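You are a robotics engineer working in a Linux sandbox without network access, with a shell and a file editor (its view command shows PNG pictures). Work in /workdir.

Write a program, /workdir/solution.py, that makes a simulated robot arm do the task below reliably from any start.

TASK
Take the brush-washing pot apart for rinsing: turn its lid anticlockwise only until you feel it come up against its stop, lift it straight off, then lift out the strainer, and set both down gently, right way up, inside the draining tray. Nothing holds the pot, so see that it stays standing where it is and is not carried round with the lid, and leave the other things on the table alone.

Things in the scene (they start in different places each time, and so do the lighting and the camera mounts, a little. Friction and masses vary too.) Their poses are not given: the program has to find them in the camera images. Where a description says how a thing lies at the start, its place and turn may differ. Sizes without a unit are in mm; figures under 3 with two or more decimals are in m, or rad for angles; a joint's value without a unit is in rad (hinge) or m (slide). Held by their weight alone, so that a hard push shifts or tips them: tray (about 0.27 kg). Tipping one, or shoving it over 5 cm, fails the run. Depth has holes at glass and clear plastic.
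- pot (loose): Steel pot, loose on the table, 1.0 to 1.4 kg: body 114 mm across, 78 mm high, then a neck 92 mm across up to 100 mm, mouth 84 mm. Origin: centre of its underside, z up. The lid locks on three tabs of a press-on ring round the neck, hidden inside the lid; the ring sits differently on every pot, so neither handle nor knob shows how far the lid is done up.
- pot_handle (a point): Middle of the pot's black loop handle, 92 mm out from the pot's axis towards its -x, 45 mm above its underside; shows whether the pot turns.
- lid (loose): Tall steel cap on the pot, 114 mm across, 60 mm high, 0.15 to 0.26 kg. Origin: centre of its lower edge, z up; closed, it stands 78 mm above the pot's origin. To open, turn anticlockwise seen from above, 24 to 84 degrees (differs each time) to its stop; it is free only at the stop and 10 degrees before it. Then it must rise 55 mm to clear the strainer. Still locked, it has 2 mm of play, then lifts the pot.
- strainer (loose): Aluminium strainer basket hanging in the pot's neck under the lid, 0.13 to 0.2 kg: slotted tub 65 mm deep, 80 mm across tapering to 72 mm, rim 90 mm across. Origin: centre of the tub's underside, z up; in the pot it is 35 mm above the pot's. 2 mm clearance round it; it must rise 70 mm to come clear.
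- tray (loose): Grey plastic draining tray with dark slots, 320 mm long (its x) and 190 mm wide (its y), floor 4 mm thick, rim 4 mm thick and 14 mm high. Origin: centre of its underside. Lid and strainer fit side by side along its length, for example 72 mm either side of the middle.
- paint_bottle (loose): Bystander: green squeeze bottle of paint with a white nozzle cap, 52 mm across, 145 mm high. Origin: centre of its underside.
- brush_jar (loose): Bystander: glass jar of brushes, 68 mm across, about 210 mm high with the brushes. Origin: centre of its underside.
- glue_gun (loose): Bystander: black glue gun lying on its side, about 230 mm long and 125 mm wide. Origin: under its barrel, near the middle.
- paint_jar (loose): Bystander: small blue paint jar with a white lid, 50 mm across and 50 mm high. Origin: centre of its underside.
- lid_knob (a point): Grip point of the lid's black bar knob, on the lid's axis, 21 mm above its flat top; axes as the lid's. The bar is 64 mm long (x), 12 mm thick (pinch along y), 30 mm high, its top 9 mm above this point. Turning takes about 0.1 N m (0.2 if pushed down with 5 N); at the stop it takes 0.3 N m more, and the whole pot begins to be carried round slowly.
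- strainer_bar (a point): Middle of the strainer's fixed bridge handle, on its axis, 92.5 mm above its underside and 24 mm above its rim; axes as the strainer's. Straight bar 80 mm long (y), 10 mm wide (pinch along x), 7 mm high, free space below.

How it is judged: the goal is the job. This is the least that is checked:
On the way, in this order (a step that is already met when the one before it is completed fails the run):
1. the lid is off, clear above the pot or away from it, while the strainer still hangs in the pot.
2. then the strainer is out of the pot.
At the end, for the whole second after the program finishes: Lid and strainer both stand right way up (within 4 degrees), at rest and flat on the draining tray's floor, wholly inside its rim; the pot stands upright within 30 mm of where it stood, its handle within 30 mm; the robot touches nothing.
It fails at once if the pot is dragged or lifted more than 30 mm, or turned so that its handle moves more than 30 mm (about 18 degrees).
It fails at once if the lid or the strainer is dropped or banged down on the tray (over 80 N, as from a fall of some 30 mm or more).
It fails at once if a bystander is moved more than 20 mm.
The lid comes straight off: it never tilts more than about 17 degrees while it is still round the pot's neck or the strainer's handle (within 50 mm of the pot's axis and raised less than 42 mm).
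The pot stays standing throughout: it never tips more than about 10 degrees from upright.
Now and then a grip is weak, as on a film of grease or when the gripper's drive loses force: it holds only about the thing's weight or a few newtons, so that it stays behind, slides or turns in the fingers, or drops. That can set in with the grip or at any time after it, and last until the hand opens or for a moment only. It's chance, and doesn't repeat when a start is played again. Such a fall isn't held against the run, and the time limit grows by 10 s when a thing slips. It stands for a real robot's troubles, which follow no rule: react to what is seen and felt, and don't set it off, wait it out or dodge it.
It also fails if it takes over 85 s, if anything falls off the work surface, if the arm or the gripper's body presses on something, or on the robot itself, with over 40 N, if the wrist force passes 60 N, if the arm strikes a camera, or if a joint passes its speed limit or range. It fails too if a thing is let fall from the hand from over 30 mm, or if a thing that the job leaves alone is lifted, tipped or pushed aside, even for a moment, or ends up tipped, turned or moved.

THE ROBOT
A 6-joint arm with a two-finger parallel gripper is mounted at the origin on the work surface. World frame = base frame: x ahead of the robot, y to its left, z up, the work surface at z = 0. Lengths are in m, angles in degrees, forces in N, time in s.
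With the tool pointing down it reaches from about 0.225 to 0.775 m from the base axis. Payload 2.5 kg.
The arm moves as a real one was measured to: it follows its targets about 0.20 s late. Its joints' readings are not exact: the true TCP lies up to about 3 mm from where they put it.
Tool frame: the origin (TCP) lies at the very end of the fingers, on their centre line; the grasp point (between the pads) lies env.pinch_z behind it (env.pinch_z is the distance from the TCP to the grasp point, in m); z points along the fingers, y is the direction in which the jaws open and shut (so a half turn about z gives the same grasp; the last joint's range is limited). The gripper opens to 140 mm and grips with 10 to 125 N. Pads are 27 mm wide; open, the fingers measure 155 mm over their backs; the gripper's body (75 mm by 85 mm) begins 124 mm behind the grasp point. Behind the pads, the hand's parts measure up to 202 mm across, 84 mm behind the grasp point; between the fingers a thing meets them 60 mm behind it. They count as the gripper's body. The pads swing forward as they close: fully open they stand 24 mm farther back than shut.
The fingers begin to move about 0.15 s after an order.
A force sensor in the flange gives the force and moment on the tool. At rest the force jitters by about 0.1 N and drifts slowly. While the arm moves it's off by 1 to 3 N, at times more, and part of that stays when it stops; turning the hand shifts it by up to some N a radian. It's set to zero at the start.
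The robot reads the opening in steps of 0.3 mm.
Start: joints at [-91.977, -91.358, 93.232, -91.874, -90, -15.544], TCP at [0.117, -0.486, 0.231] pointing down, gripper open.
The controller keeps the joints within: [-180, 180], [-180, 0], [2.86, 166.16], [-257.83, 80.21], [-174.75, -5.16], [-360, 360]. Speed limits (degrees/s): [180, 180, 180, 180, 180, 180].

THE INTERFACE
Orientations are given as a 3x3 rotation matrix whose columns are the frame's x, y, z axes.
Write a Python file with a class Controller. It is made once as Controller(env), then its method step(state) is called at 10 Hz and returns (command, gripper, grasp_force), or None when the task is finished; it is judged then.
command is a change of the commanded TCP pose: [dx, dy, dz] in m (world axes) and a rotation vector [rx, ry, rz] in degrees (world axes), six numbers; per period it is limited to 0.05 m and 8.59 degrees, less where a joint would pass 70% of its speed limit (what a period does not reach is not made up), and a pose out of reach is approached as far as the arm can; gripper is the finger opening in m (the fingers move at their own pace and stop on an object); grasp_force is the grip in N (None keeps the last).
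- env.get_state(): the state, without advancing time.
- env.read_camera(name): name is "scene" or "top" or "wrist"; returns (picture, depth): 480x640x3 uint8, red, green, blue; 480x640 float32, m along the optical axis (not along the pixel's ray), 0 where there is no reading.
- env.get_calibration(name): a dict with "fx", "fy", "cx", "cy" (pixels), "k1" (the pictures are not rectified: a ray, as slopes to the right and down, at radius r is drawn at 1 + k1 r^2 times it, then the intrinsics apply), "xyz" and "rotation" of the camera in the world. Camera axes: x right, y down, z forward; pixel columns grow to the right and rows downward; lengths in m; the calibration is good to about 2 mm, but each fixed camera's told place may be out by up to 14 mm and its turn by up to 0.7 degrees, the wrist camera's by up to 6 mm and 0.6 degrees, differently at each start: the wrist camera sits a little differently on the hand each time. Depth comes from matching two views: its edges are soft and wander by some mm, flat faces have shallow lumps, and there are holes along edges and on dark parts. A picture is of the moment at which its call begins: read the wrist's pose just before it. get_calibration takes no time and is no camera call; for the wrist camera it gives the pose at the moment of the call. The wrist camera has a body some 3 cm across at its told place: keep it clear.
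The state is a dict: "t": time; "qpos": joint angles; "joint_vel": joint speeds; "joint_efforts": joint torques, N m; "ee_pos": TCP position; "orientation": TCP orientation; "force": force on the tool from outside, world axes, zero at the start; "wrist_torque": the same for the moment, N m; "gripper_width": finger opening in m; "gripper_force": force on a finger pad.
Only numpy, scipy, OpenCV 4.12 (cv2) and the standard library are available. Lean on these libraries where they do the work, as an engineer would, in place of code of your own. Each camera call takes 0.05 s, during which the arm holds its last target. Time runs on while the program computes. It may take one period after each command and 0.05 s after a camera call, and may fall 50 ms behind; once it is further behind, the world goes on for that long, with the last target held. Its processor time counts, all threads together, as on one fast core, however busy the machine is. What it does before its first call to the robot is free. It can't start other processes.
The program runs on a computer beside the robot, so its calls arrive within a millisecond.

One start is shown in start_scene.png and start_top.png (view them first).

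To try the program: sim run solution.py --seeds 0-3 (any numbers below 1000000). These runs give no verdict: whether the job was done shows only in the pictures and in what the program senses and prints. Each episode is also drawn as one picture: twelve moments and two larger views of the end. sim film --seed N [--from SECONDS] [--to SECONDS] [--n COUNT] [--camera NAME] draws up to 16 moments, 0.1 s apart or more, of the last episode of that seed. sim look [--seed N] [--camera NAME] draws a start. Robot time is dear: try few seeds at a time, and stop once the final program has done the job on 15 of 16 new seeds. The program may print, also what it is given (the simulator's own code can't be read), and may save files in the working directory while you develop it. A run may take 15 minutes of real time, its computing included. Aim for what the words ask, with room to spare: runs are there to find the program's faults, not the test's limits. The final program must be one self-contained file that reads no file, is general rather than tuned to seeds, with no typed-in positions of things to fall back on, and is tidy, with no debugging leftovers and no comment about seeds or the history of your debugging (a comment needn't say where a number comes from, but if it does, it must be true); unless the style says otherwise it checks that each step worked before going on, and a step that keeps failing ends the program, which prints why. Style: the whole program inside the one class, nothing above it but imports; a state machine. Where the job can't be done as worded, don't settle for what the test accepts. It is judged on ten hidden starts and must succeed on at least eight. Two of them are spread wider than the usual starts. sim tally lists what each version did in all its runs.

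View /workdir/start_scene.png

View /workdir/start_top.png

```bash
cd /workdir; ls -la; sim --help; sim run --help; sim look --help; sim film --help; nproc; python3 -V
```

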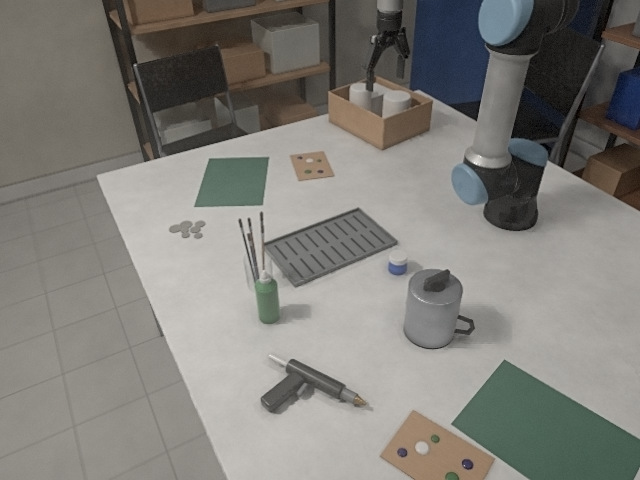

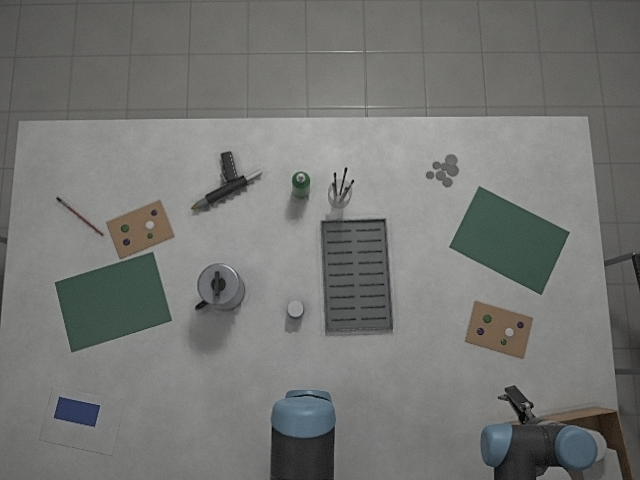

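```text
total 760
drwxr-xr-x  3 agent agent   4096 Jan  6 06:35 .
drwxr-xr-x 23 root  root    4096 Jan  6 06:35 ..
drwxr-xr-x  2 agent agent   4096 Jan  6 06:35 pics
-rw-r--r--  1 agent agent 381193 Jan  1  1970 start_scene.png
-rw-r--r--  1 agent agent 377823 Jan  1  1970 start_top.png
usage: sim [-h] {run,look,film,tally} ...

positional arguments:
  {run,look,film,tally}

options:
  -h, --help            show this help message and exit
usage: sim run [-h] [--seeds SEEDS] [--film] program

positional arguments:
  program

options:
  -h, --help     show this help message and exit
  --seeds SEEDS
  --film
usage: sim look [-h] [--seed SEED] [--camera CAMERA]

options:
  -h, --help       show this help message and exit
  --seed SEED
  --camera CAMERA
usage: sim film [-h] [--seed SEED] [--from START] [--to STOP] [--n N]
                [--camera CAMERA]

options:
  -h, --help       show this help message and exit
  --seed SEED
  --from START
  --to STOP
  --n N
  --camera CAMERA
4
Python 3.13.15
```

```bash
cd /workdir; mkdir -p dev; cat > dev/cap.py <<'E'
import numpy as np, pickle, time
class Controller:
    def __init__(s, env):
        s.env=env
    def step(s, st):
        d={'st':st,'pz':s.env.pinch_z}
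        for n in ('scene','top','wrist'):
            d[n]=(s.env.get_calibration(n),)+tuple(s.env.read_camera(n))
        print(st, s.env.pinch_z, [d[n][0] for n in ('scene','top','wrist')])
        pickle.dump(d,open('/workdir/dev/cap_%d.pkl'%(time.time()*1000),'wb'))
        return None
E
sim run dev/cap.py --seeds 0-5 | cut -c1-2500; ls dev pics; sim tally; python3 -c "import cv2,scipy,matplotlib"
```

```text
seed 0: ran (1.45 s)
  peaks (forces smoothed over 0.04 s; joint_speed as a share of its limit): {'wrist_N': 0.02, 'joint_speed': 0.0}
  printed:
    {'t': 0.0, 'qpos': array([-91.9776024 , -91.35880798,  93.23306752, -91.87378245,
           -90.00021046, -15.54617845]), 'joint_vel': array([ 0.04056193, -0.01943608, -0.04700405, -0.06554086, -0.06883548,
           -0.02351461]), 'joint_efforts': array([ 1.90780354e-02, -2.26083840e+01, -2.37163853e+01, -2.67565489e+00,
            5.34158764e-03,  9.44145471e-03]), 'ee_pos': array([ 0.11729571, -0.48604643,  0.23119284]), 'orientation': array([[ 2.34609004e-01, -9.72089818e-01, -3.38366945e-06],
           [-9.72089818e-01, -2.34609004e-01,  8.44859338e-06],
           [-9.00663092e-06,  1.30711454e-06, -1.00000000e+00]]), 'force': array([0., 0., 0.]), 'wrist_torque': array([-7.34159324e-05, -1.03298562e-03,  6.24863747e-04]), 'gripper_force': 0.0, 'gripper_width': 0.14014400000000002} 0.0188 [{'fx': 521.5613026285585, 'fy': 521.5613026285585, 'cx': 323.99322574469755, 'cy': 241.7212291885863, 'k1': -0.017847506965066276, 'xyz': array([1.06554536, 0.79846979, 0.94367827]), 'rotation': array([[-0.87545408,  0.31720256, -0.3646405 ],
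           [ 0.48311452,  0.59533467, -0.64201012],
           [ 0.01343588, -0.73821349, -0.67443333]])}, {'fx': 616.8193288140222, 'fy': 616.8193288140222, 'cx': 305.70917788824005, 'cy': 234.93859331238923, 'k1': -0.04368359359286897, 'xyz': array([ 0.28424418, -0.01104311,  1.74450742]), 'rotation': array([[-0.02511108, -0.97687036,  0.21235286],
           [-0.99968054,  0.02514853, -0.00252503],
           [-0.00287374, -0.21234843, -0.97718979]])}, {'fx': 481.49360869381456, 'fy': 481.49360869381456, 'cx': 314.6421817371822, 'cy': 241.78727207213737, 'k1': 0.017030813297234874, 'xyz': array([ 0.12022481, -0.56570653,  0.45416244]), 'rotation': array([[-9.72144596e-01, -2.27932636e-01, -5.46040033e-02],
           [-2.34381901e-01,  9.45483922e-01,  2.26108994e-01],
           [ 8.95881901e-05,  2.32608827e-01, -9.72570371e-01]])}]
seed 1: ran (1.45 s)
  peaks (forces smoothed over 0.04 s; joint_speed as a share of its limit): {'wrist_N': 0.02, 'joint_speed': 0.0}
  printed:
    {'t': 0.0, 'qpos': array([-91.97691485, -91.35743288,  93.23169242, -91.87447   ,
           -90.00021046, -15.5441158 ]), 'joint_vel': array([-0.01384677,  0.01891826, -0.03539961, -0.03606975,  0.08256694,
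            0.04513667]), 'joint_efforts': array([ 2.41973237e-02, -2.26393403e+01, -2.37047013e+01, -2.67214905e+00,
            3.14283416e-02,  2.19823110e-02]), 'ee_pos': array([ 0.11730105, -0.48605934,  0.23119428]), 'orientation': array([[ 2.34585674e-01, -9.72095449e-01, -3.79773276e-06],
           [-9.72095449e-01, -2.34585674e-01, -3.54430492e-06],
           [ 2.55450898e-06,  4.52320189e-06, -1.00000000e+00]]), 'force': array([0., 0., 0.]), 'wrist_torque': array([0.01197289, 0.00798147, 0.00451152]), 'gripper_force': 0.0, 'gripper_width': 0.14014400000000002} 0.0188 [{'fx': 521.5613026285585, 'fy': 521.5613026285585, 'cx': 323.99322574469755, 'cy': 241.7212291885863, 'k1': -0.017847506965066276, 'xyz': array([1.07220817, 0.77713633, 0.89920057]), 'rotation': array([[-0.86903576,  0.32773943, -0.3706261 ],
           [ 0.49471435,  0.58453993, -0.64309469],
           [ 0.00587826, -0.74222634, -0.67012351]])}, {'fx': 616.8193288140222, 'fy': 616.8193288140222, 'cx': 305.70917788824005, 'cy': 234.93859331238923, 'k1': -0.04368359359286897, 'xyz': array([0.25595508, 0.00223063, 1.7598672 ]), 'rotation': array([[-0.03356712, -0.9755712 ,  0.21710386],
           [-0.99934214,  0.03574692,  0.00611978],
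           [-0.01373108, -0.21675561, -0.97612933]])}, {'fx': 481.49360869381456, 'fy': 481.49360869381456, 'cx': 314.6421817371822, 'cy': 241.78727207213737, 'k1': 0.017030813297234874, 'xyz': array([ 0.12023023, -0.56570568,  0.45416927]), 'rotation': array([[-9.72144596e-01, -2.27932636e-01, -5.46040033e-02],
           [-2.34381901e-01,  9.45483922e-01,  2.26108994e-01],
           [ 8.95881901e-05,  2.32608827e-01, -9.72570371e-01]])}]
seed 2: ran (1.45 s)
  peaks (forces smoothed over 0.04 s; joint_speed as a share of its limit): {'wrist_N': 0.02, 'joint_speed': 0.0}
  printed:
    {'t': 0.0, 'qpos': array([-91.97553975, -91.35743288,  93.23237997, -91.87378245,
           -90.00089801, -15.54342825]), 'joint_vel': array([-0.02365838, -0.03020523,  0.08182108, -0.00440745,  0.04444313,
           -0.08136801]), 'joint_efforts': array([ 1.91628418e-02, -2.26601495e+01, -2.37173078e+01, -2.67612551e+00,
            7.48366010e-03, -1.70064136e-02]), 'ee_pos': array([ 0.11730888, -0.48604798,  0.23118718]), 'orientation': array([[ 2.34597339e-01, -9.72092634e-01, -1.49631671e-05],
           [-9.72092633e-01, -2.34597339e-01,  2.08550133e-05],
           [-2.37833240e-05,  9.65305390e-06, -1.00000000e+00]]), 'force': array([0., 0., 0.]), 'wrist_torque': array([-0.0001838 ,  0.0017394 ,  0.00131167]), 'gripper_force': 0.0, 'gripper_width': 0.14014400000000002} 0.0188 [{'fx': 521.5613026285585, 'fy': 521.5613026285585, 'cx': 323.99322574469755, 'cy': 241.7212291885863, 'k1': -0.017847506965066276, 'xyz': array([1.08169147, 0.81245957, 0.92059463]), 'rotation': array([[-0.86887538,  0.33939631, -0.36036885],
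           [ 0.49476471,  0.57151746, -0.65465691],
           [-0.01623105, -0.74711306, -0.66449877]])}, {'fx': 616.8193288140222, 'fy': 616.8193288140222, 'cx': 305.70917788824005, 'cy': 234.93859331238923, 'k1': -0.04368359359286897, 'xyz': array([0.27423499, 0.0148793 , 1.77568427]), 'rotation': array([[-6.92330381e-02, -9.73317110e-01,  2.18770634e-01],
           [-9.97600387e-01,  6.74369653e-02, -1.56755658e-02],
           [ 5.04068687e-04, -2.19330937e-01, -9.75650391e-01]])}, {'fx': 481.49360869381456, 'fy': 481.49360869381456, 'cx': 314.6421817371822, 'cy': 241.78727207213737, 'k1': 0.017030813297234874, 'xyz': array([ 0.12023772, -0.56569301,  0.45417506]), 'rotation': array([[-9.72144596e-01, -2.27932636e-01, -5.46040033e-02],
           [-2.34381901e-01,  9.45483922e-01,  2.26108994e-01],
           [ 8.95881901e-05,  2.32608827e-01, -9.72570371e-01]])}]
seed 3: ran (1.45 s)
  peaks (forces smoothed over 0.04 s; joint_speed as a share of its limit): {'wrist_N': 0.02, 'joint_speed': 0.0}
  printed:
    {'t': 0.0, 'qpos': array([-91.9762273 , -91.35812043,  93.23169242, -91.87378245,
           -89.99883536, -15.5441158 ]), 'joint_vel': array([-0.03661569,  0.0443601 ,  0.04039807,  0.0112545 , -0.01877429,
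           -0.06289132]), 'joint_efforts': array([-5.95527931e-04, -2.26951110e+01, -2.37226262e+01, -2.64964065e+00,
            1.86236048e-02, -3.38680398e-03]), 'ee_pos': array([ 0.1173153 , -0.48605328,  0.23119886]), 'orientation': array([[ 2.34597339e-01, -9.72092633e-01,  2.01880351e-05],
           [-9.72092634e-01, -2.34597339e-01, -4.37198652e-06],
           [ 8.98603520e-06, -1.85989838e-05, -1.00000000e+00]]), 'force': array([0., 0., 0.]), 'wrist_torque': array([-0.00942559,  0.00147631,  0.00718537]), 'gripper_force': 0.0, 'gripper_width': 0.14014400000000002} 0.0188 [{'fx': 521.5613026285585, 'fy': 521.5613026285585, 'cx': 323.99322574469755, 'cy': 241.7212291885863, 'k1': -0.017847506965066276, 'xyz': array([1.08411701, 0.79743855, 0.9233698 ]), 'rotation': array([[-0.87248488,  0.33111212, -0.35935344],
           [ 0.48856121,  0.57781687, -0.6537856 ],
           [-0.00883585, -0.7459842 , -0.66590502]])}, {'fx': 616.8193288140222, 'fy': 616.8193288140222, 'cx': 305.70917788824005, 'cy': 234.93859331238923, 'k1': -0.04368359359286897, 'xyz': array([ 2.87385324e-01, -6.21446277e-04,  1.77268492e+00]), 'rotation': array([[ 0.02329762, -0.98060609,  0.1945994 ],
           [-0.99972433, -0.0234188 ,  0.00167825],
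           [ 0.00291158, -0.19458485, -0.98088137]])}, {'fx': 481.49360869381456, 'fy': 481.49360869381456, 'cx': 314.6421817371822, 'cy': 241.78727207213737, 'k1': 0.017030813297234874, 'xyz': array([ 0.12022897, -0.56570337,  0.45416684]), 'rotation': array([[-9.72144596e-01, -2.27932636e-01, -5.46040033e-02],
           [-2.34381901e-01,  9.45483922e-01,  2.26108994e-01],
           [ 8.95881901e-05,  2.32608827e-01, -9.72570371e-01]])}]
seed 4: ran (1.45 s)
  peaks (forces smoothed over 0.04 s; joint_speed as a share of its limit): {'wrist_N': 0.02, 'joint_speed': 0.0}
  printed:
    {'t': 0.0, 'qpos': array([-91.9762273 , -91.35743288,  93.23237997, -91.8730949 ,
           -89.99952291, -15.5441158 ]), 'joint_vel': array([-0.0073815 ,  0.02367988,  0.0094083 , -0.06791519, -0.03954561,
           -0.00479893]), 'joint_efforts': array([ 1.50458469e-02, -2.26784661e+01, -2.37227319e+01, -2.66676382e+00,
           -1.36284794e-02, -1.29197524e-02]), 'ee_pos': array([ 0.11731144, -0.48604555,  0.23118598]), 'orientation': array([[ 2.34597339e-01, -9.72092634e-01,  9.43662647e-06],
           [-9.72092633e-01, -2.34597339e-01,  3.20204195e-05],
           [-2.89130064e-05, -1.66851803e-05, -9.99999999e-01]]), 'force': array([0., 0., 0.]), 'wrist_torque': array([ 0.00167203, -0.00312725,  0.01463398]), 'gripper_force': 0.0, 'gripper_width': 0.14014400000000002} 0.0188 [{'fx': 521.5613026285585, 'fy': 521.5613026285585, 'cx': 323.99322574469755, 'cy': 241.7212291885863, 'k1': -0.017847506965066276, 'xyz': array([1.07993097, 0.82000487, 0.93029638]), 'rotation': array([[-0.86150554,  0.33340989, -0.38294392],
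           [ 0.50774337,  0.56241793, -0.65259692],
           [-0.00220774, -0.7566531 , -0.65381283]])}, {'fx': 616.8193288140222, 'fy': 616.8193288140222, 'cx': 305.70917788824005, 'cy': 234.93859331238923, 'k1': -0.04368359359286897, 'xyz': array([ 0.26014377, -0.01125819,  1.7574408 ]), 'rotation': array([[ 5.94167525e-02, -9.73879595e-01,  2.19153335e-01],
           [-9.98233178e-01, -5.80581599e-02,  1.26400838e-02],
           [ 4.13719599e-04, -2.19517162e-01, -9.75608551e-01]])}, {'fx': 481.49360869381456, 'fy': 481.49360869381456, 'cx': 314.6421817371822, 'cy': 241.78727207213737, 'k1': 0.017030813297234874, 'xyz': array([ 0.12022985, -0.5657091 ,  0.45416991]), 'rotation': array([[-9.72144596e-01, -2.27932636e-01, -5.46040033e-02],
           [-2.34381901e-01,  9.45483922e-01,  2.26108994e-01],
           [ 8.95881901e-05,  2.32608827e-01, -9.72570371e-01]])}]
seed 5: ran (1.45 s)
  peaks (forces smoothed over 0.04 s; joint_speed as a share of its limit): {'wrist_N': 0.02, 'joint_speed': 0.0}
  printed:
    {'t': 0.0, 'qpos': array([-91.9762273 , -91.35880798,  93.23169242, -91.87515755,
           -89.99952291, -15.5454909 ]), 'joint_vel': array([ 0.02259713,  0.08808516, -0.00657077, -0.10301931,  0.02101789,
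           -0.02475169]), 'joint_efforts': array([ 1.73809307e-02, -2.27217330e+01, -2.37463772e+01, -2.65588310e+00,
           -1.99645080e-02,  1.09891758e-02]), 'ee_pos': array([ 0.11731092, -0.48606056,  0.23120704]), 'orientation': array([[ 2.34620669e-01, -9.72087003e-01,  6.95371838e-06],
           [-9.72087002e-01, -2.34620669e-01, -3.99367565e-05],
           [ 4.04534880e-05,  2.61036928e-06, -9.99999999e-01]]), 'force': array([0., 0., 0.]), 'wrist_torque': array([-0.01408361, -0.00495336, -0.00120153]), 'gripper_force': 0.0, 'gripper_width': 0.14014400000000002} 0.0188 [{'fx': 521.5613026285585, 'fy': 521.5613026285585, 'cx': 323.99322574469755, 'cy': 241.7212291885863, 'k1': -0.017847506965066276, 'xyz': array([1.07580284, 0.79060365, 0.92773195]), 'rotation': array([[-0.89158846,  0.28571968, -0.35133217],
           [ 0.45244151,  0.5948446 , -0.66442199],
           [ 0.01914961, -0.75134823, -0.65962802]])}, {'fx': 616.8193288140222, 'fy': 616.8193288140222, 'cx': 305.70917788824005, 'cy': 234.93859331238923, 'k1': -0.04368359359286897, 'xyz': array([0.27187857, 0.0108641 , 1.74847815]), 'rotation': array([[-0.08175244, -0.97409001,  0.21086772],
           [-0.99664771,  0.08056882, -0.01421317],
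           [-0.00314445, -0.21132279, -0.97741127]])}, {'fx': 481.49360869381456, 'fy': 481.49360869381456, 'cx': 314.6421817371822, 'cy': 241.78727207213737, 'k1': 0.017030813297234874, 'xyz': array([ 0.12023438, -0.56569344,  0.45417075]), 'rotation': array([[-9.72144596e-01, -2.27932636e-01, -5.46040033e-02],
           [-2.34381901e-01,  9.45483922e-01,  2.26108994e-01],
           [ 8.95881901e-05,  2.32608827e-01, -9.72570371e-01]])}]
6 run
dev:
cap.py
cap_1799217334695.pkl
cap_1799217334741.pkl
cap_1799217334790.pkl
cap_1799217334906.pkl
cap_1799217338250.pkl
cap_1799217338349.pkl

pics:
version 1, dev/cap.py: 6 runs, on seeds 0-5; peak wrist force 0 N, highest fall 0 mm, largest shift of a thing to be left alone 0 mm
The program as it stands hasn't run.
Traceback (most recent call last):
  File "<string>", line 1, in <module>
    import cv2,scipy,matplotlib
ModuleNotFoundError: No module named 'matplotlib'
```

```bash
cd /workdir; cat > dev/v.py <<'E'
import pickle,glob,numpy as np,cv2
def cloud(c,d):
    v,u=np.mgrid[:480,:640]
    x=(u-c['cx'])/c['fx'];y=(v-c['cy'])/c['fy']
    a,b=x,y
    for _ in range(3):
        s=1+c['k1']*(a*a+b*b);a=x/s;b=y/s
    return np.stack([a*d,b*d,d],-1)@c['rotation'].T+c['xyz']
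if __name__=='__main__':
  T=[];H=[]
  for f in sorted(glob.glob('dev/cap_*.pkl')):
    d=pickle.load(open(f,'rb'))
    c,im,dp=d['top'];P=cloud(c,dp)
    h=cv2.applyColorMap(np.clip((P[...,2]+.03)/.22*255,0,255).astype('u1'),cv2.COLORMAP_TURBO);h[dp==0]=0
    T.append(im[...,::-1]);H.append(h)
  g=lambda L:np.vstack([np.hstack(L[:3]),np.hstack(L[3:6])])
  cv2.imwrite('dev/a.png',g(T));cv2.imwrite('dev/b.png',g(H))
  cv2.imwrite('dev/c.png',d['wrist'][1][...,::-1])
E
python3 dev/v.py
```

View /workdir/dev/a.png

View /workdir/dev/b.png

View /workdir/dev/c.png

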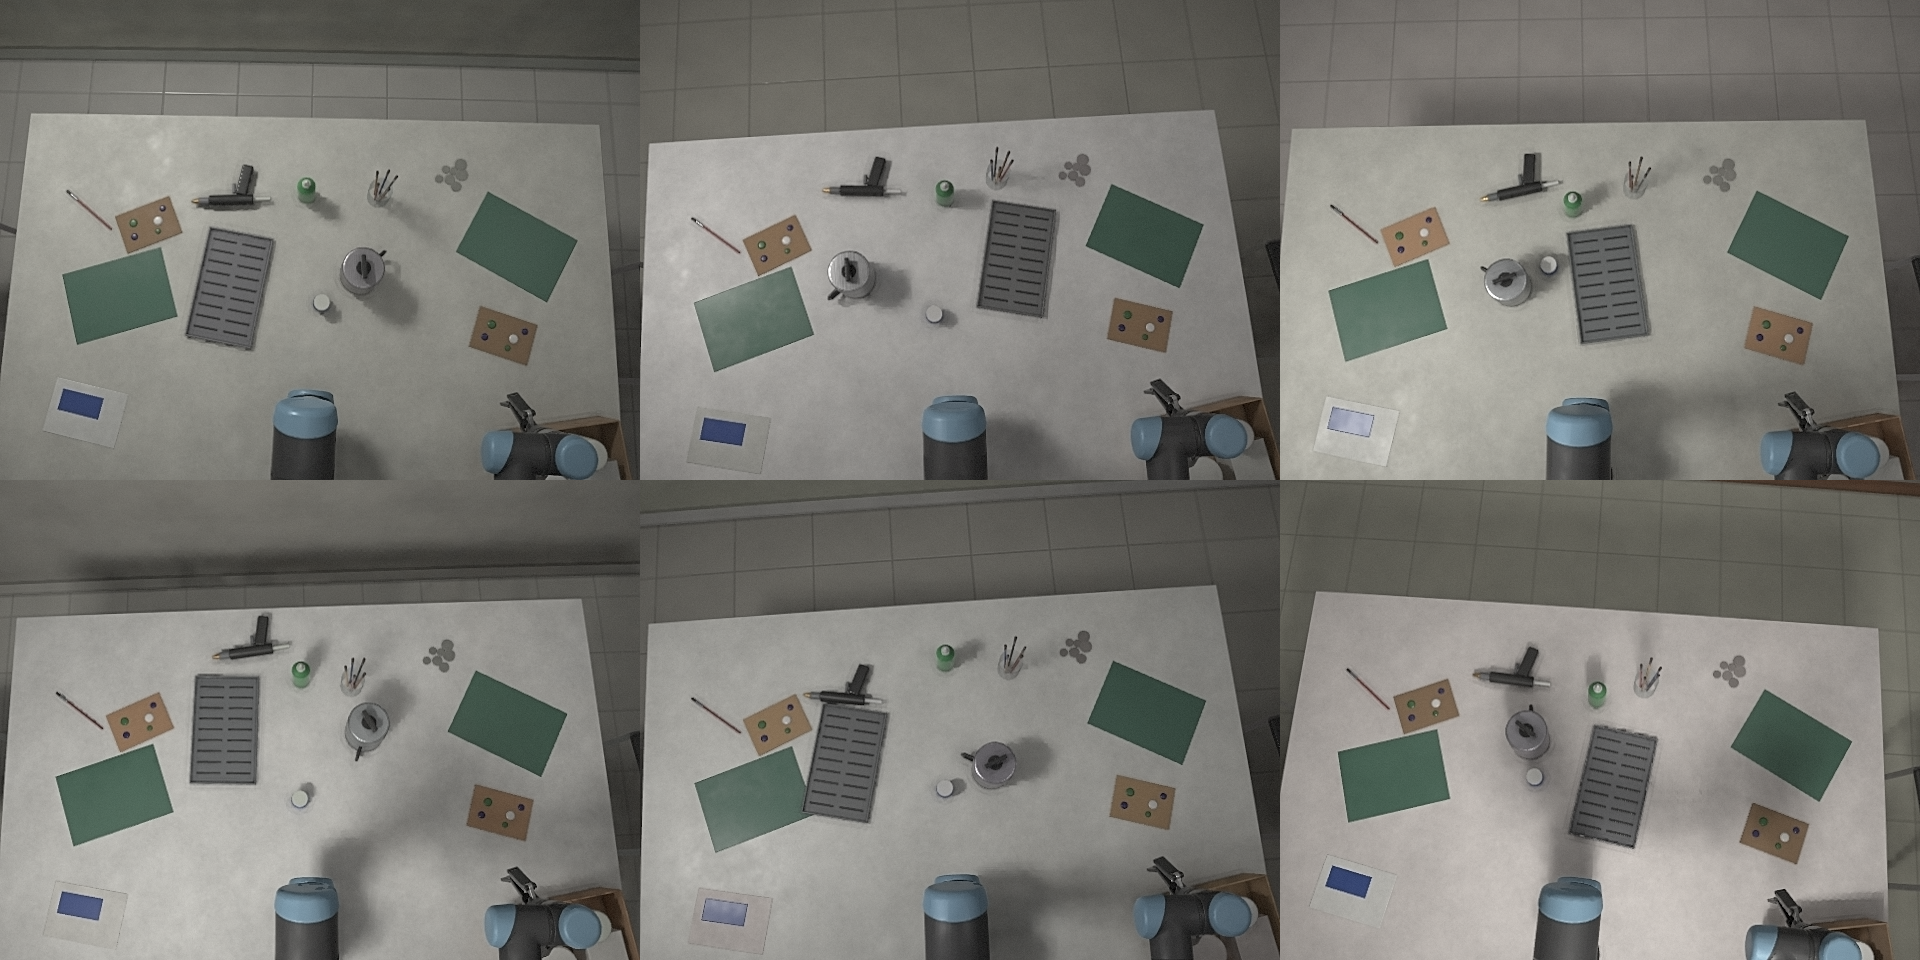

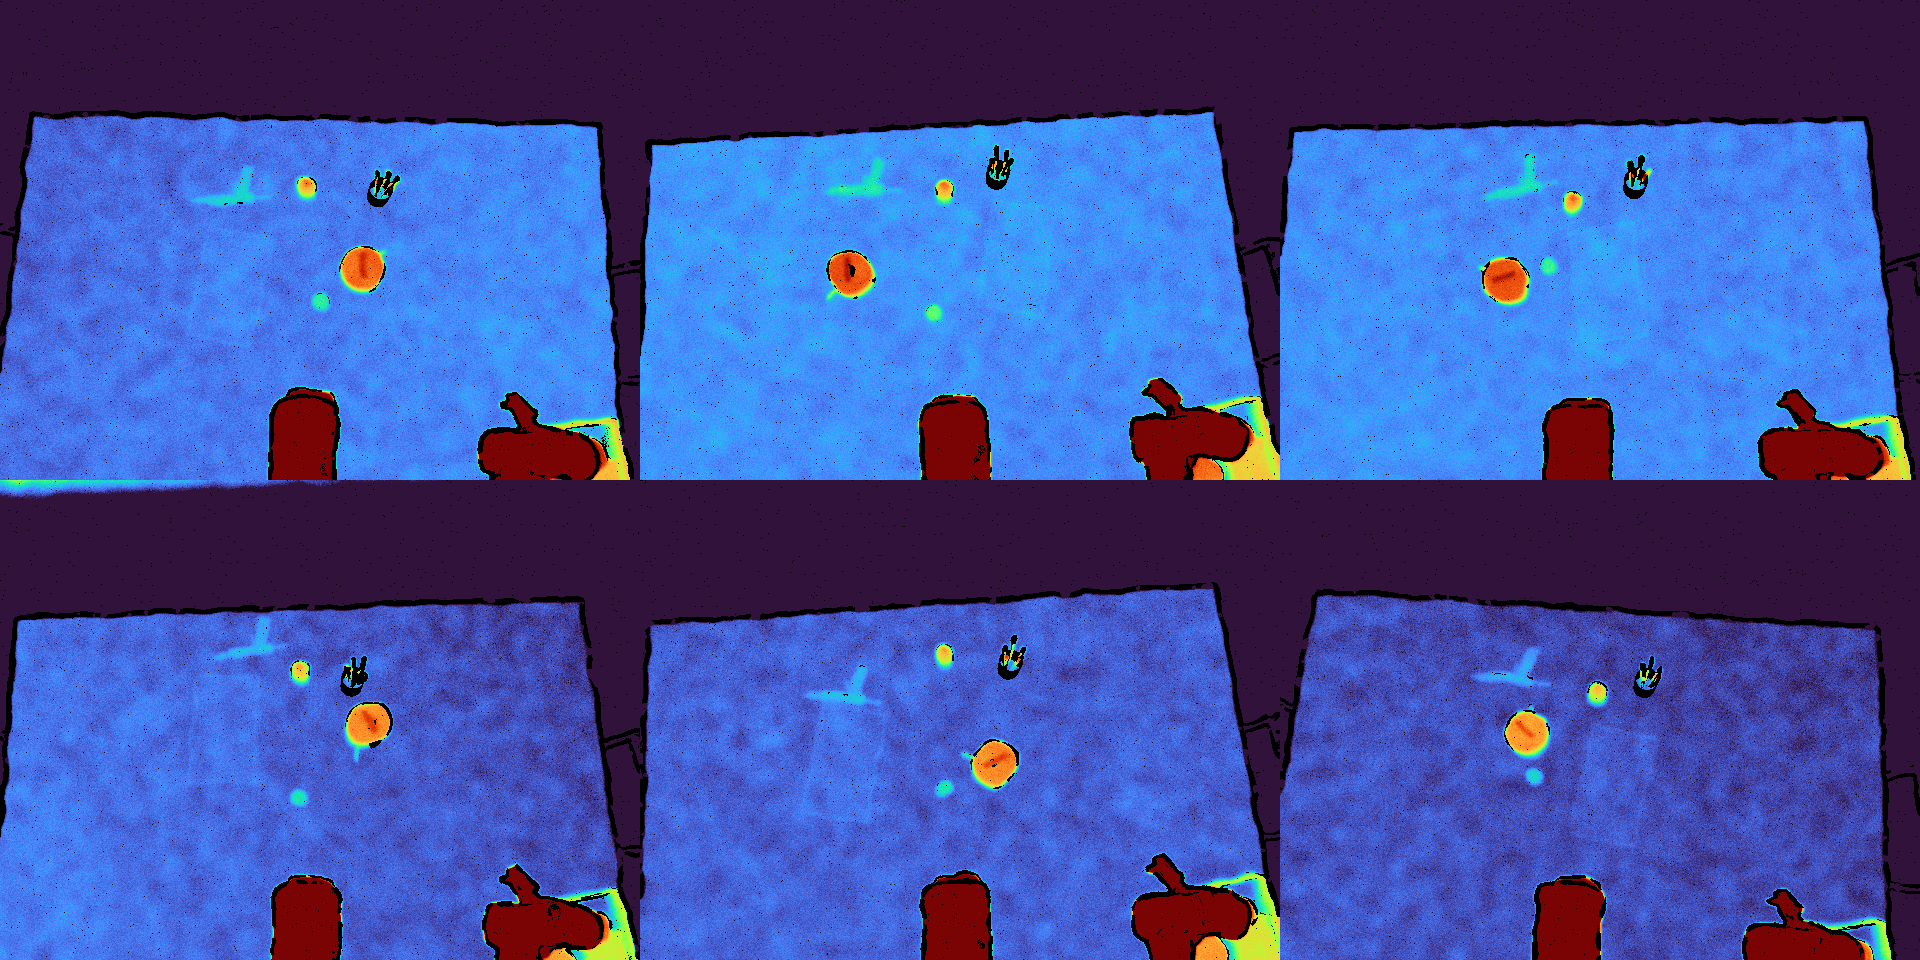

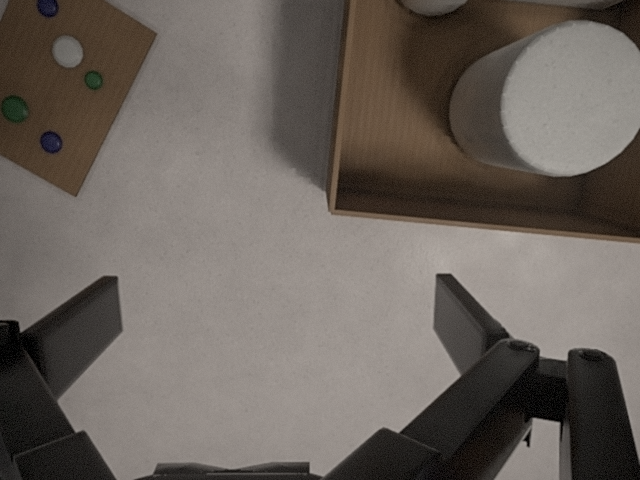

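```bash
cd /workdir; cat > dev/cap2.py <<'E'
import numpy as np, pickle, time, cv2
from scipy.spatial.transform import Rotation as Rot
def cloud(c,d):
    v,u=np.mgrid[:480,:640]
    x=(u-c['cx'])/c['fx'];y=(v-c['cy'])/c['fy']
    s=1+c['k1']*(x*x+y*y)
    return np.stack([x/s*d,y/s*d,d],-1)@c['rotation'].T+c['xyz']
class Controller:
    def __init__(s, env):
        s.env=env; s.g=s.run(); s.w=.14; s.D=[]
    def step(s, st):
        s.st=st
        return next(s.g,None)
    def go(s,p,yaw,T):
        p0,y0=s.p.copy(),s.yaw;n=int(T*10)
        for i in range(1,n+1):
            u=i/n;u=u*u*(3-2*u)
            q=p0+(np.array(p)-p0)*u;y=y0+(yaw-y0)*u
            c=np.r_[q-s.p,0,0,y-s.yaw];s.p,s.yaw=q,y
            yield c,s.w,None
        for i in range(8):
            yield np.zeros(6),s.w,None
            R=s.st['orientation']
            print(round(s.st['t'],2),((s.st['ee_pos']-s.p)*1e3).round(2),round(np.degrees(np.arctan2(R[1,0],R[0,0]))-s.yaw,2),R[:2,2].round(4),s.st['force'].round(2),s.st['wrist_torque'].round(3),s.st['gripper_width'])
    def snap(s):
        s.D.append((s.env.get_state(),s.env.get_calibration('wrist'))+tuple(s.env.read_camera('wrist')))
    def run(s):
        s.p=s.st['ee_pos'].copy();R=s.st['orientation'];s.yaw=np.degrees(np.arctan2(R[1,0],R[0,0]))
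        c=s.env.get_calibration('top');im,d=s.env.read_camera('top');P=cloud(c,d)
        m=((P[...,2]>.11)&(P[...,2]<.19)&(P[...,0]>.25)).astype('u1')
        n,l,stt,_=cv2.connectedComponentsWithStats(m);k=1+stt[1:,4].argmax();pot=P[l==k].mean(0);print(pot)
        yield from s.go([.35,-.35,.28],-60,1.5)
        yield from s.go([pot[0],pot[1],.25],-60,2)
        s.snap()
        yield from s.go([pot[0],pot[1],.25],30,1.7)
        s.snap()
        yield from s.go([pot[0],pot[1],.25],120,1.7)
        s.snap()
        s.w=.05
        yield from s.go([pot[0],pot[1],.19],120,1)
        s.snap()
        pickle.dump(s.D,open('/workdir/dev/w_%d.pkl'%(time.time()*1000),'wb'))
E
sim run dev/cap2.py --seeds 0-1 | cut -c1-200
cat > dev/v2.py <<'E'
import sys;sys.path.insert(0,'dev')
from v import *
R=[]
for f in sorted(glob.glob('dev/w_*.pkl')):
    D=pickle.load(open(f,'rb'));T=[];H=[]
    for st,c,im,dp in D:
        P=cloud(c,dp)
        h=cv2.applyColorMap(np.clip((P[...,2]-.1)/.08*255,0,255).astype('u1'),cv2.COLORMAP_TURBO);h[dp==0]=0
        T.append(im[60:420,100:560,::-1]);H.append(h[60:420,100:560])
    R+=[np.hstack(T),np.hstack(H)]
cv2.imwrite('dev/a.png',np.vstack(R))
E
python3 dev/v2.py
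```

View /workdir/dev/a.png

```text
seed 0: ran (13.45 s)
  peaks (forces smoothed over 0.04 s; joint_speed as a share of its limit): {'wrist_N': 0.98, 'joint_speed': 0.43}
  printed:
    [0.51655118 0.19829717 0.14616827]
    1.65 [-5.39 -3.36 -1.09] -0.38 [ 0.0002 -0.0001] [-0.37  1.14  0.19] [ 0.058 -0.016  0.015] 0.14014400000000002
    1.75 [-2.07 -1.3  -0.43] -0.14 [ 0.0001 -0.    ] [-1.03  0.77 -0.88] [0.029 0.035 0.008] 0.14014400000000002
    1.85 [-0.73 -0.51 -0.16] -0.05 [ 0.0001 -0.0001] [-1.07  0.29 -0.54] [ 0.002  0.037 -0.014] 0.14014400000000002
    1.95 [-0.25 -0.18 -0.05] -0.02 [ 0. -0.] [-0.98  0.33 -0.54] [ 0.005  0.06  -0.002] 0.14014400000000002
    2.05 [-0.09 -0.07 -0.02] -0.01 [ 0. -0.] [-1.24  0.24 -0.8 ] [0.004 0.053 0.003] 0.14014400000000002
    2.15 [-0.02 -0.02 -0.01] -0.0 [0. 0.] [-1.43  0.5  -0.98] [-0.015  0.053  0.007] 0.14014400000000002
    2.25 [-0.01 -0.02 -0.  ] -0.0 [-0. -0.] [-1.55  0.53 -0.85] [-0.009  0.055  0.016] 0.14014400000000002
    2.35 [-0.   -0.01 -0.01] -0.0 [-0.  0.] [-1.44  0.31 -0.6 ] [-0.001  0.074  0.011] 0.14014400000000002
    4.45 [-2.1  -7.75  0.43] 0.03 [-0.0002  0.0001] [-0.82  1.11 -0.83] [ 0.082  0.01  -0.005] 0.14014400000000002
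    4.55 [-0.83 -2.97  0.15] 0.02 [-0.0001  0.0001] [-1.09  0.86 -0.26] [0.025 0.047 0.004] 0.14014400000000002
    4.65 [-0.31 -1.1   0.01] 0.01 [-0.0001  0.    ] [-1.65  0.14 -0.28] [-0.003  0.056  0.008] 0.14014400000000002
    4.75 [-0.1  -0.42  0.01] 0.01 [-0.0001 -0.    ] [-1.85 -0.26  0.14] [-0.016  0.077  0.001] 0.14014400000000002
    4.85 [-0.03 -0.16  0.01] -0.0 [-0. -0.] [-1.75 -0.25 -0.28] [-0.015  0.073 -0.006] 0.14014400000000002
    4.95 [ 0.   -0.06  0.  ] -0.0 [-0. -0.] [-1.74  0.14 -0.28] [-0.021  0.057  0.001] 0.14014400000000002
    5.05 [ 0.   -0.02 -0.01] -0.0 [-0. -0.] [-2.03 -0.04 -0.16] [-0.019  0.058  0.008] 0.14014400000000002
    5.15 [-0.   -0.02  0.01] -0.0 [-0. -0.] [-1.99  0.   -0.32] [-0.024  0.071  0.015] 0.14014400000000002
    7.0 [ 0.01 -0.02  0.01] -1.74 [ 0. -0.] [-6.1  -4.83 -0.22] [-0.2    0.232  0.073] 0.14014400000000002
    7.1 [0.01 0.   0.01] -0.69 [0. 0.] [-6.01 -4.75  0.01] [-0.203  0.212  0.069] 0.14014400000000002
    7.2 [ 0.   -0.   -0.01] -0.26 [-0. -0.] [-5.91 -4.7  -0.16] [-0.186  0.204  0.059] 0.14014400000000002
    7.3 [ 0.   -0.02 -0.01] -0.1 [-0. -0.] [-5.68 -4.96 -0.32] [-0.193  0.182  0.072] 0.14014400000000002
    7.4 [ 0.   -0.03 -0.02] -0.04 [-0. -0.] [-5.71 -5.14 -0.16] [-0.199  0.204  0.064] 0.14014400000000002
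    7.5 [-0.   -0.02 -0.  ] -0.01 [-0. -0.] [-5.59 -5.27 -0.25] [-0.189  0.2    0.058] 0.14014400000000002
    7.6 [ 0.01 -0.02  0.  ] -0.01 [ 0. -0.] [-5.65 -5.14 -0.25] [-0.202  0.194  0.064] 0.14014400000000002
    7.7 [ 0.02 -0.01  0.02] -0.0 [ 0.0001 -0.    ] [-5.63 -5.13 -0.23] [-0.202  0.187  0.063] 0.14014400000000002
    9.55 [-0.01 -0.01  0.  ] -1.74 [-0. -0.] [-0.61 -9.55 -0.41] [-0.338  0.042  0.092] 0.14014400000000002
    9.65 [ 0.   -0.01 -0.  ] -0.69 [-0. -0.] [ -0.68 -10.18   0.12] [-0.373  0.044  0.084] 0.14014400000000002
    9.75 [ 0.01 -0.01  0.02] -0.26 [0. 0.] [ -0.87 -10.2   -0.11] [-0.368  0.01   0.095] 0.14014400000000002
    9.85 [ 0.01 -0.01 -0.01] -0.1 [-0.  0.] [-0.49 -9.88  0.23] [-0.377  0.005  0.093] 0.14014400000000002
    9.95 [ 0.01 -0.01  0.02] -0.04 [0. 0.] [-0.64 -9.94  0.27] [-0.346  0.017  0.09 ] 0.14014400000000002
    10.05 [-0.01  0.01  0.  ] -0.01 [-0.  0.] [ -0.79 -10.08   0.03] [-0.37   0.039  0.087] 0.14014400000000002
    10.15 [-0.  0.  0.] -0.01 [-0.  0.] [-0.67 -9.98  0.11] [-0.364  0.029  0.079] 0.14014400000000002
    10.25 [ 0.01 -0.01  0.  ] -0.0 [0. 0.] [ -0.87 -10.02   0.37] [-0.348  0.031  0.098] 0.14014400000000002
    11.4 [-0.    0.01  2.91] 0.0 [-0.0002 -0.    ] [-0.64 -9.33 -0.24] [-0.339  0.025  0.076] 0.049856000000000004
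    11.5 [-0.03 -0.01  1.1 ] -0.0 [-0.0002 -0.    ] [-0.68 -9.12 -0.91] [-0.328  0.005  0.079] 0.049856000000000004
    11.6 [-0.01 -0.02  0.38] -0.0 [-0.0001 -0.    ] [-0.69 -8.96  0.01] [-0.328  0.027  0.07 ] 0.049856000000000004
    11.7 [-0.   -0.01  0.15] -0.0 [-0.0001 -0.    ] [-0.56 -9.1  -0.08] [-0.32   0.01   0.069] 0.049856000000000004
    11.8 [ 0.01 -0.01  0.07] -0.0 [0. 0.] [-0.25 -8.96  0.18] [-0.331  0.026  0.08 ] 0.049856000000000004
    11.9 [ 0.   -0.01  0.03] -0.0 [0. 0.] [-0.23 -9.07 -0.09] [-0.324  0.018  0.083] 0.049856000000000004
    12.0 [-0.    0.02  0.01] 0.0 [-0.  0.] [-0.32 -8.98  0.08] [-0.34   0.02   0.082] 0.049856000000000004
    12.1 [ 0.01 -0.02 -0.  ] -0.0 [-0.  0.] [-0.39 -9.15 -0.15] [-0.34   0.009  0.094] 0.049856000000000004
seed 1: ran (13.45 s)
  peaks (forces smoothed over 0.04 s; joint_speed as a share of its limit): {'wrist_N': 0.76, 'joint_speed': 0.43}
  printed:
    [ 0.59064786 -0.15377835  0.13278806]
    1.65 [-5.4  -3.36 -1.11] -0.38 [ 0.0001 -0.0001] [ 0.58  2.   -0.04] [ 0.055 -0.081  0.004] 0.14014400000000002
    1.75 [-2.06 -1.28 -0.44] -0.14 [ 0.0001 -0.    ] [ 0.52  0.94 -0.13] [ 0.035 -0.04   0.013] 0.14014400000000002
    1.85 [-0.74 -0.49 -0.15] -0.05 [ 0.0001 -0.0001] [0.36 0.94 0.39] [ 0.012 -0.004 -0.008] 0.14014400000000002
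    1.95 [-0.27 -0.17 -0.04] -0.02 [ 0.     -0.0001] [ 0.63  0.81 -0.05] [0.02  0.012 0.011] 0.14014400000000002
    2.05 [-0.1  -0.06 -0.02] -0.01 [ 0. -0.] [0.48 0.95 0.28] [-0.001  0.001  0.008] 0.14014400000000002
    2.15 [-0.04 -0.02 -0.01] -0.0 [-0.  0.] [0.31 0.75 0.  ] [-0.006  0.006 -0.   ] 0.14014400000000002
    2.25 [-0.   -0.01  0.  ] 0.0 [-0. -0.] [ 0.35  0.63 -0.02] [-0.016  0.019  0.009] 0.14014400000000002
    2.35 [-0.   -0.   -0.01] 0.0 [-0.  0.] [ 0.38  0.65 -0.03] [-0.003  0.002 -0.005] 0.14014400000000002
    4.45 [-3.32 -2.74  0.4 ] 0.02 [-0.0001  0.0001] [0.72 0.57 0.07] [ 0.04  -0.056  0.015] 0.14014400000000002
    4.55 [-1.29 -1.04  0.11] 0.01 [-0.0001  0.0001] [ 1.25  0.95 -0.  ] [ 0.008 -0.017  0.01 ] 0.14014400000000002
    4.65 [-0.47 -0.37  0.04] 0.01 [-0.  0.] [0.73 0.3  0.23] [-0.004 -0.024  0.002] 0.14014400000000002
    4.75 [-0.19 -0.12  0.  ] 0.0 [-0.0001  0.    ] [0.62 1.01 0.08] [ 0.001 -0.001  0.013] 0.14014400000000002
    4.85 [-0.07 -0.05  0.01] 0.0 [-0.  0.] [0.72 0.89 0.12] [-0.014  0.011  0.02 ] 0.14014400000000002
    4.95 [-0.02  0.01 -0.02] 0.0 [-0.  0.] [0.56 0.62 0.2 ] [-0.016 -0.003  0.023] 0.14014400000000002
    5.05 [-0.01 -0.   -0.  ] -0.0 [-0.  0.] [0.46 0.74 0.22] [-0.015 -0.001  0.011] 0.14014400000000002
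    5.15 [-0.01 -0.01  0.01] 0.0 [-0. -0.] [0.51 0.74 0.36] [-0.02   0.002  0.015] 0.14014400000000002
    7.0 [ 0.    0.01 -0.01] -1.74 [-0.  0.] [0.41 5.06 0.25] [0.016 0.003 0.083] 0.14014400000000002
    7.1 [-0.  0.  0.] -0.69 [ 0. -0.] [-0.13  4.91  0.02] [0.    0.002 0.078] 0.14014400000000002
    7.2 [0.01 0.02 0.01] -0.26 [0. 0.] [-0.38  4.83 -0.08] [-0.009  0.022  0.081] 0.14014400000000002
    7.3 [-0.01  0.03 -0.01] -0.09 [-0.  0.] [-0.37  4.72 -0.24] [ 0.02  -0.007  0.095] 0.14014400000000002
    7.4 [-0.    0.01 -0.  ] -0.03 [-0. -0.] [-0.15  4.8   0.08] [0.006 0.004 0.083] 0.14014400000000002
    7.5 [-0.    0.02  0.  ] -0.01 [-0.  0.] [-0.43  4.99  0.29] [0.014 0.029 0.082] 0.14014400000000002
    7.6 [-0.01  0.02  0.01] -0.0 [-0.  0.] [-0.32  4.94  0.17] [ 0.016 -0.004  0.082] 0.14014400000000002
    7.7 [-0.    0.02  0.  ] -0.0 [-0.  0.] [-0.28  4.76  0.11] [0.008 0.005 0.098] 0.14014400000000002
    9.55 [ 0.   -0.    0.01] -1.74 [ 0. -0.] [-4.16  5.23  0.29] [0.014 0.039 0.054] 0.14014400000000002
    9.65 [-0.    0.01 -0.01] -0.69 [-0.  0.] [-4.28  4.47  0.31] [0.015 0.02  0.057] 0.14014400000000002
    9.75 [0.01 0.01 0.02] -0.26 [ 0. -0.] [-4.43  4.77  0.7 ] [0.017 0.031 0.059] 0.14014400000000002
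    9.85 [0.   0.01 0.02] -0.09 [ 0. -0.] [-4.87  4.64  0.44] [0.025 0.034 0.053] 0.14014400000000002
    9.95 [-0.   -0.01  0.03] -0.04 [ 0. -0.] [-4.97  4.62  0.19] [0.012 0.037 0.06 ] 0.14014400000000002
    10.05 [-0.01  0.02 -0.01] -0.01 [-0.  0.] [-4.83  4.75  0.35] [0.006 0.042 0.069] 0.14014400000000002
    10.15 [ 0.   -0.01  0.03] -0.01 [ 0. -0.] [-4.77  4.61  0.18] [0.001 0.03  0.059] 0.14014400000000002
    10.25 [0.01 0.04 0.  ] 0.0 [0. 0.] [-4.77  4.46  0.15] [-0.     0.026  0.058] 0.14014400000000002
    11.4 [-0.01 -0.    2.88] -0.0 [-0.0002  0.0001] [-3.78  4.58 -0.3 ] [0.027 0.043 0.045] 0.049856000000000004
    11.5 [-0.03  0.03  1.09] 0.0 [-0.0002  0.0001] [-4.07  4.38  0.08] [0.01  0.021 0.041] 0.049856000000000004
    11.6 [-0.01  0.01  0.4 ] 0.0 [-0.0001  0.0001] [-4.18  4.72  0.18] [0.003 0.018 0.048] 0.049856000000000004
    11.7 [-0.    0.02  0.15] 0.0 [-0.  0.] [-4.22  4.34  0.04] [0.001 0.029 0.052] 0.049856000000000004
    11.8 [-0.    0.02  0.05] 0.0 [-0.  0.] [-4.16  4.39 -0.02] [-0.     0.026  0.034] 0.049856000000000004
    11.9 [0.   0.   0.02] 0.0 [-0.  0.] [-4.19  4.55  0.06] [0.001 0.029 0.046] 0.049856000000000004
    12.0 [-0.    0.02 -0.01] 0.0 [-0.  0.] [-3.97  4.11 -0.12] [0.01  0.032 0.037] 0.049856000000000004
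    12.1 [-0.01 -0.    0.01] 0.0 [-0. -0.] [-4.13  4.45 -0.08] [0.009 0.024 0.044] 0.049856000000000004
seed 0 drawn, picture: /workdir/pics/film_8_0.png
seed 1 drawn, picture: /workdir/pics/film_8_1.png
2 run
```

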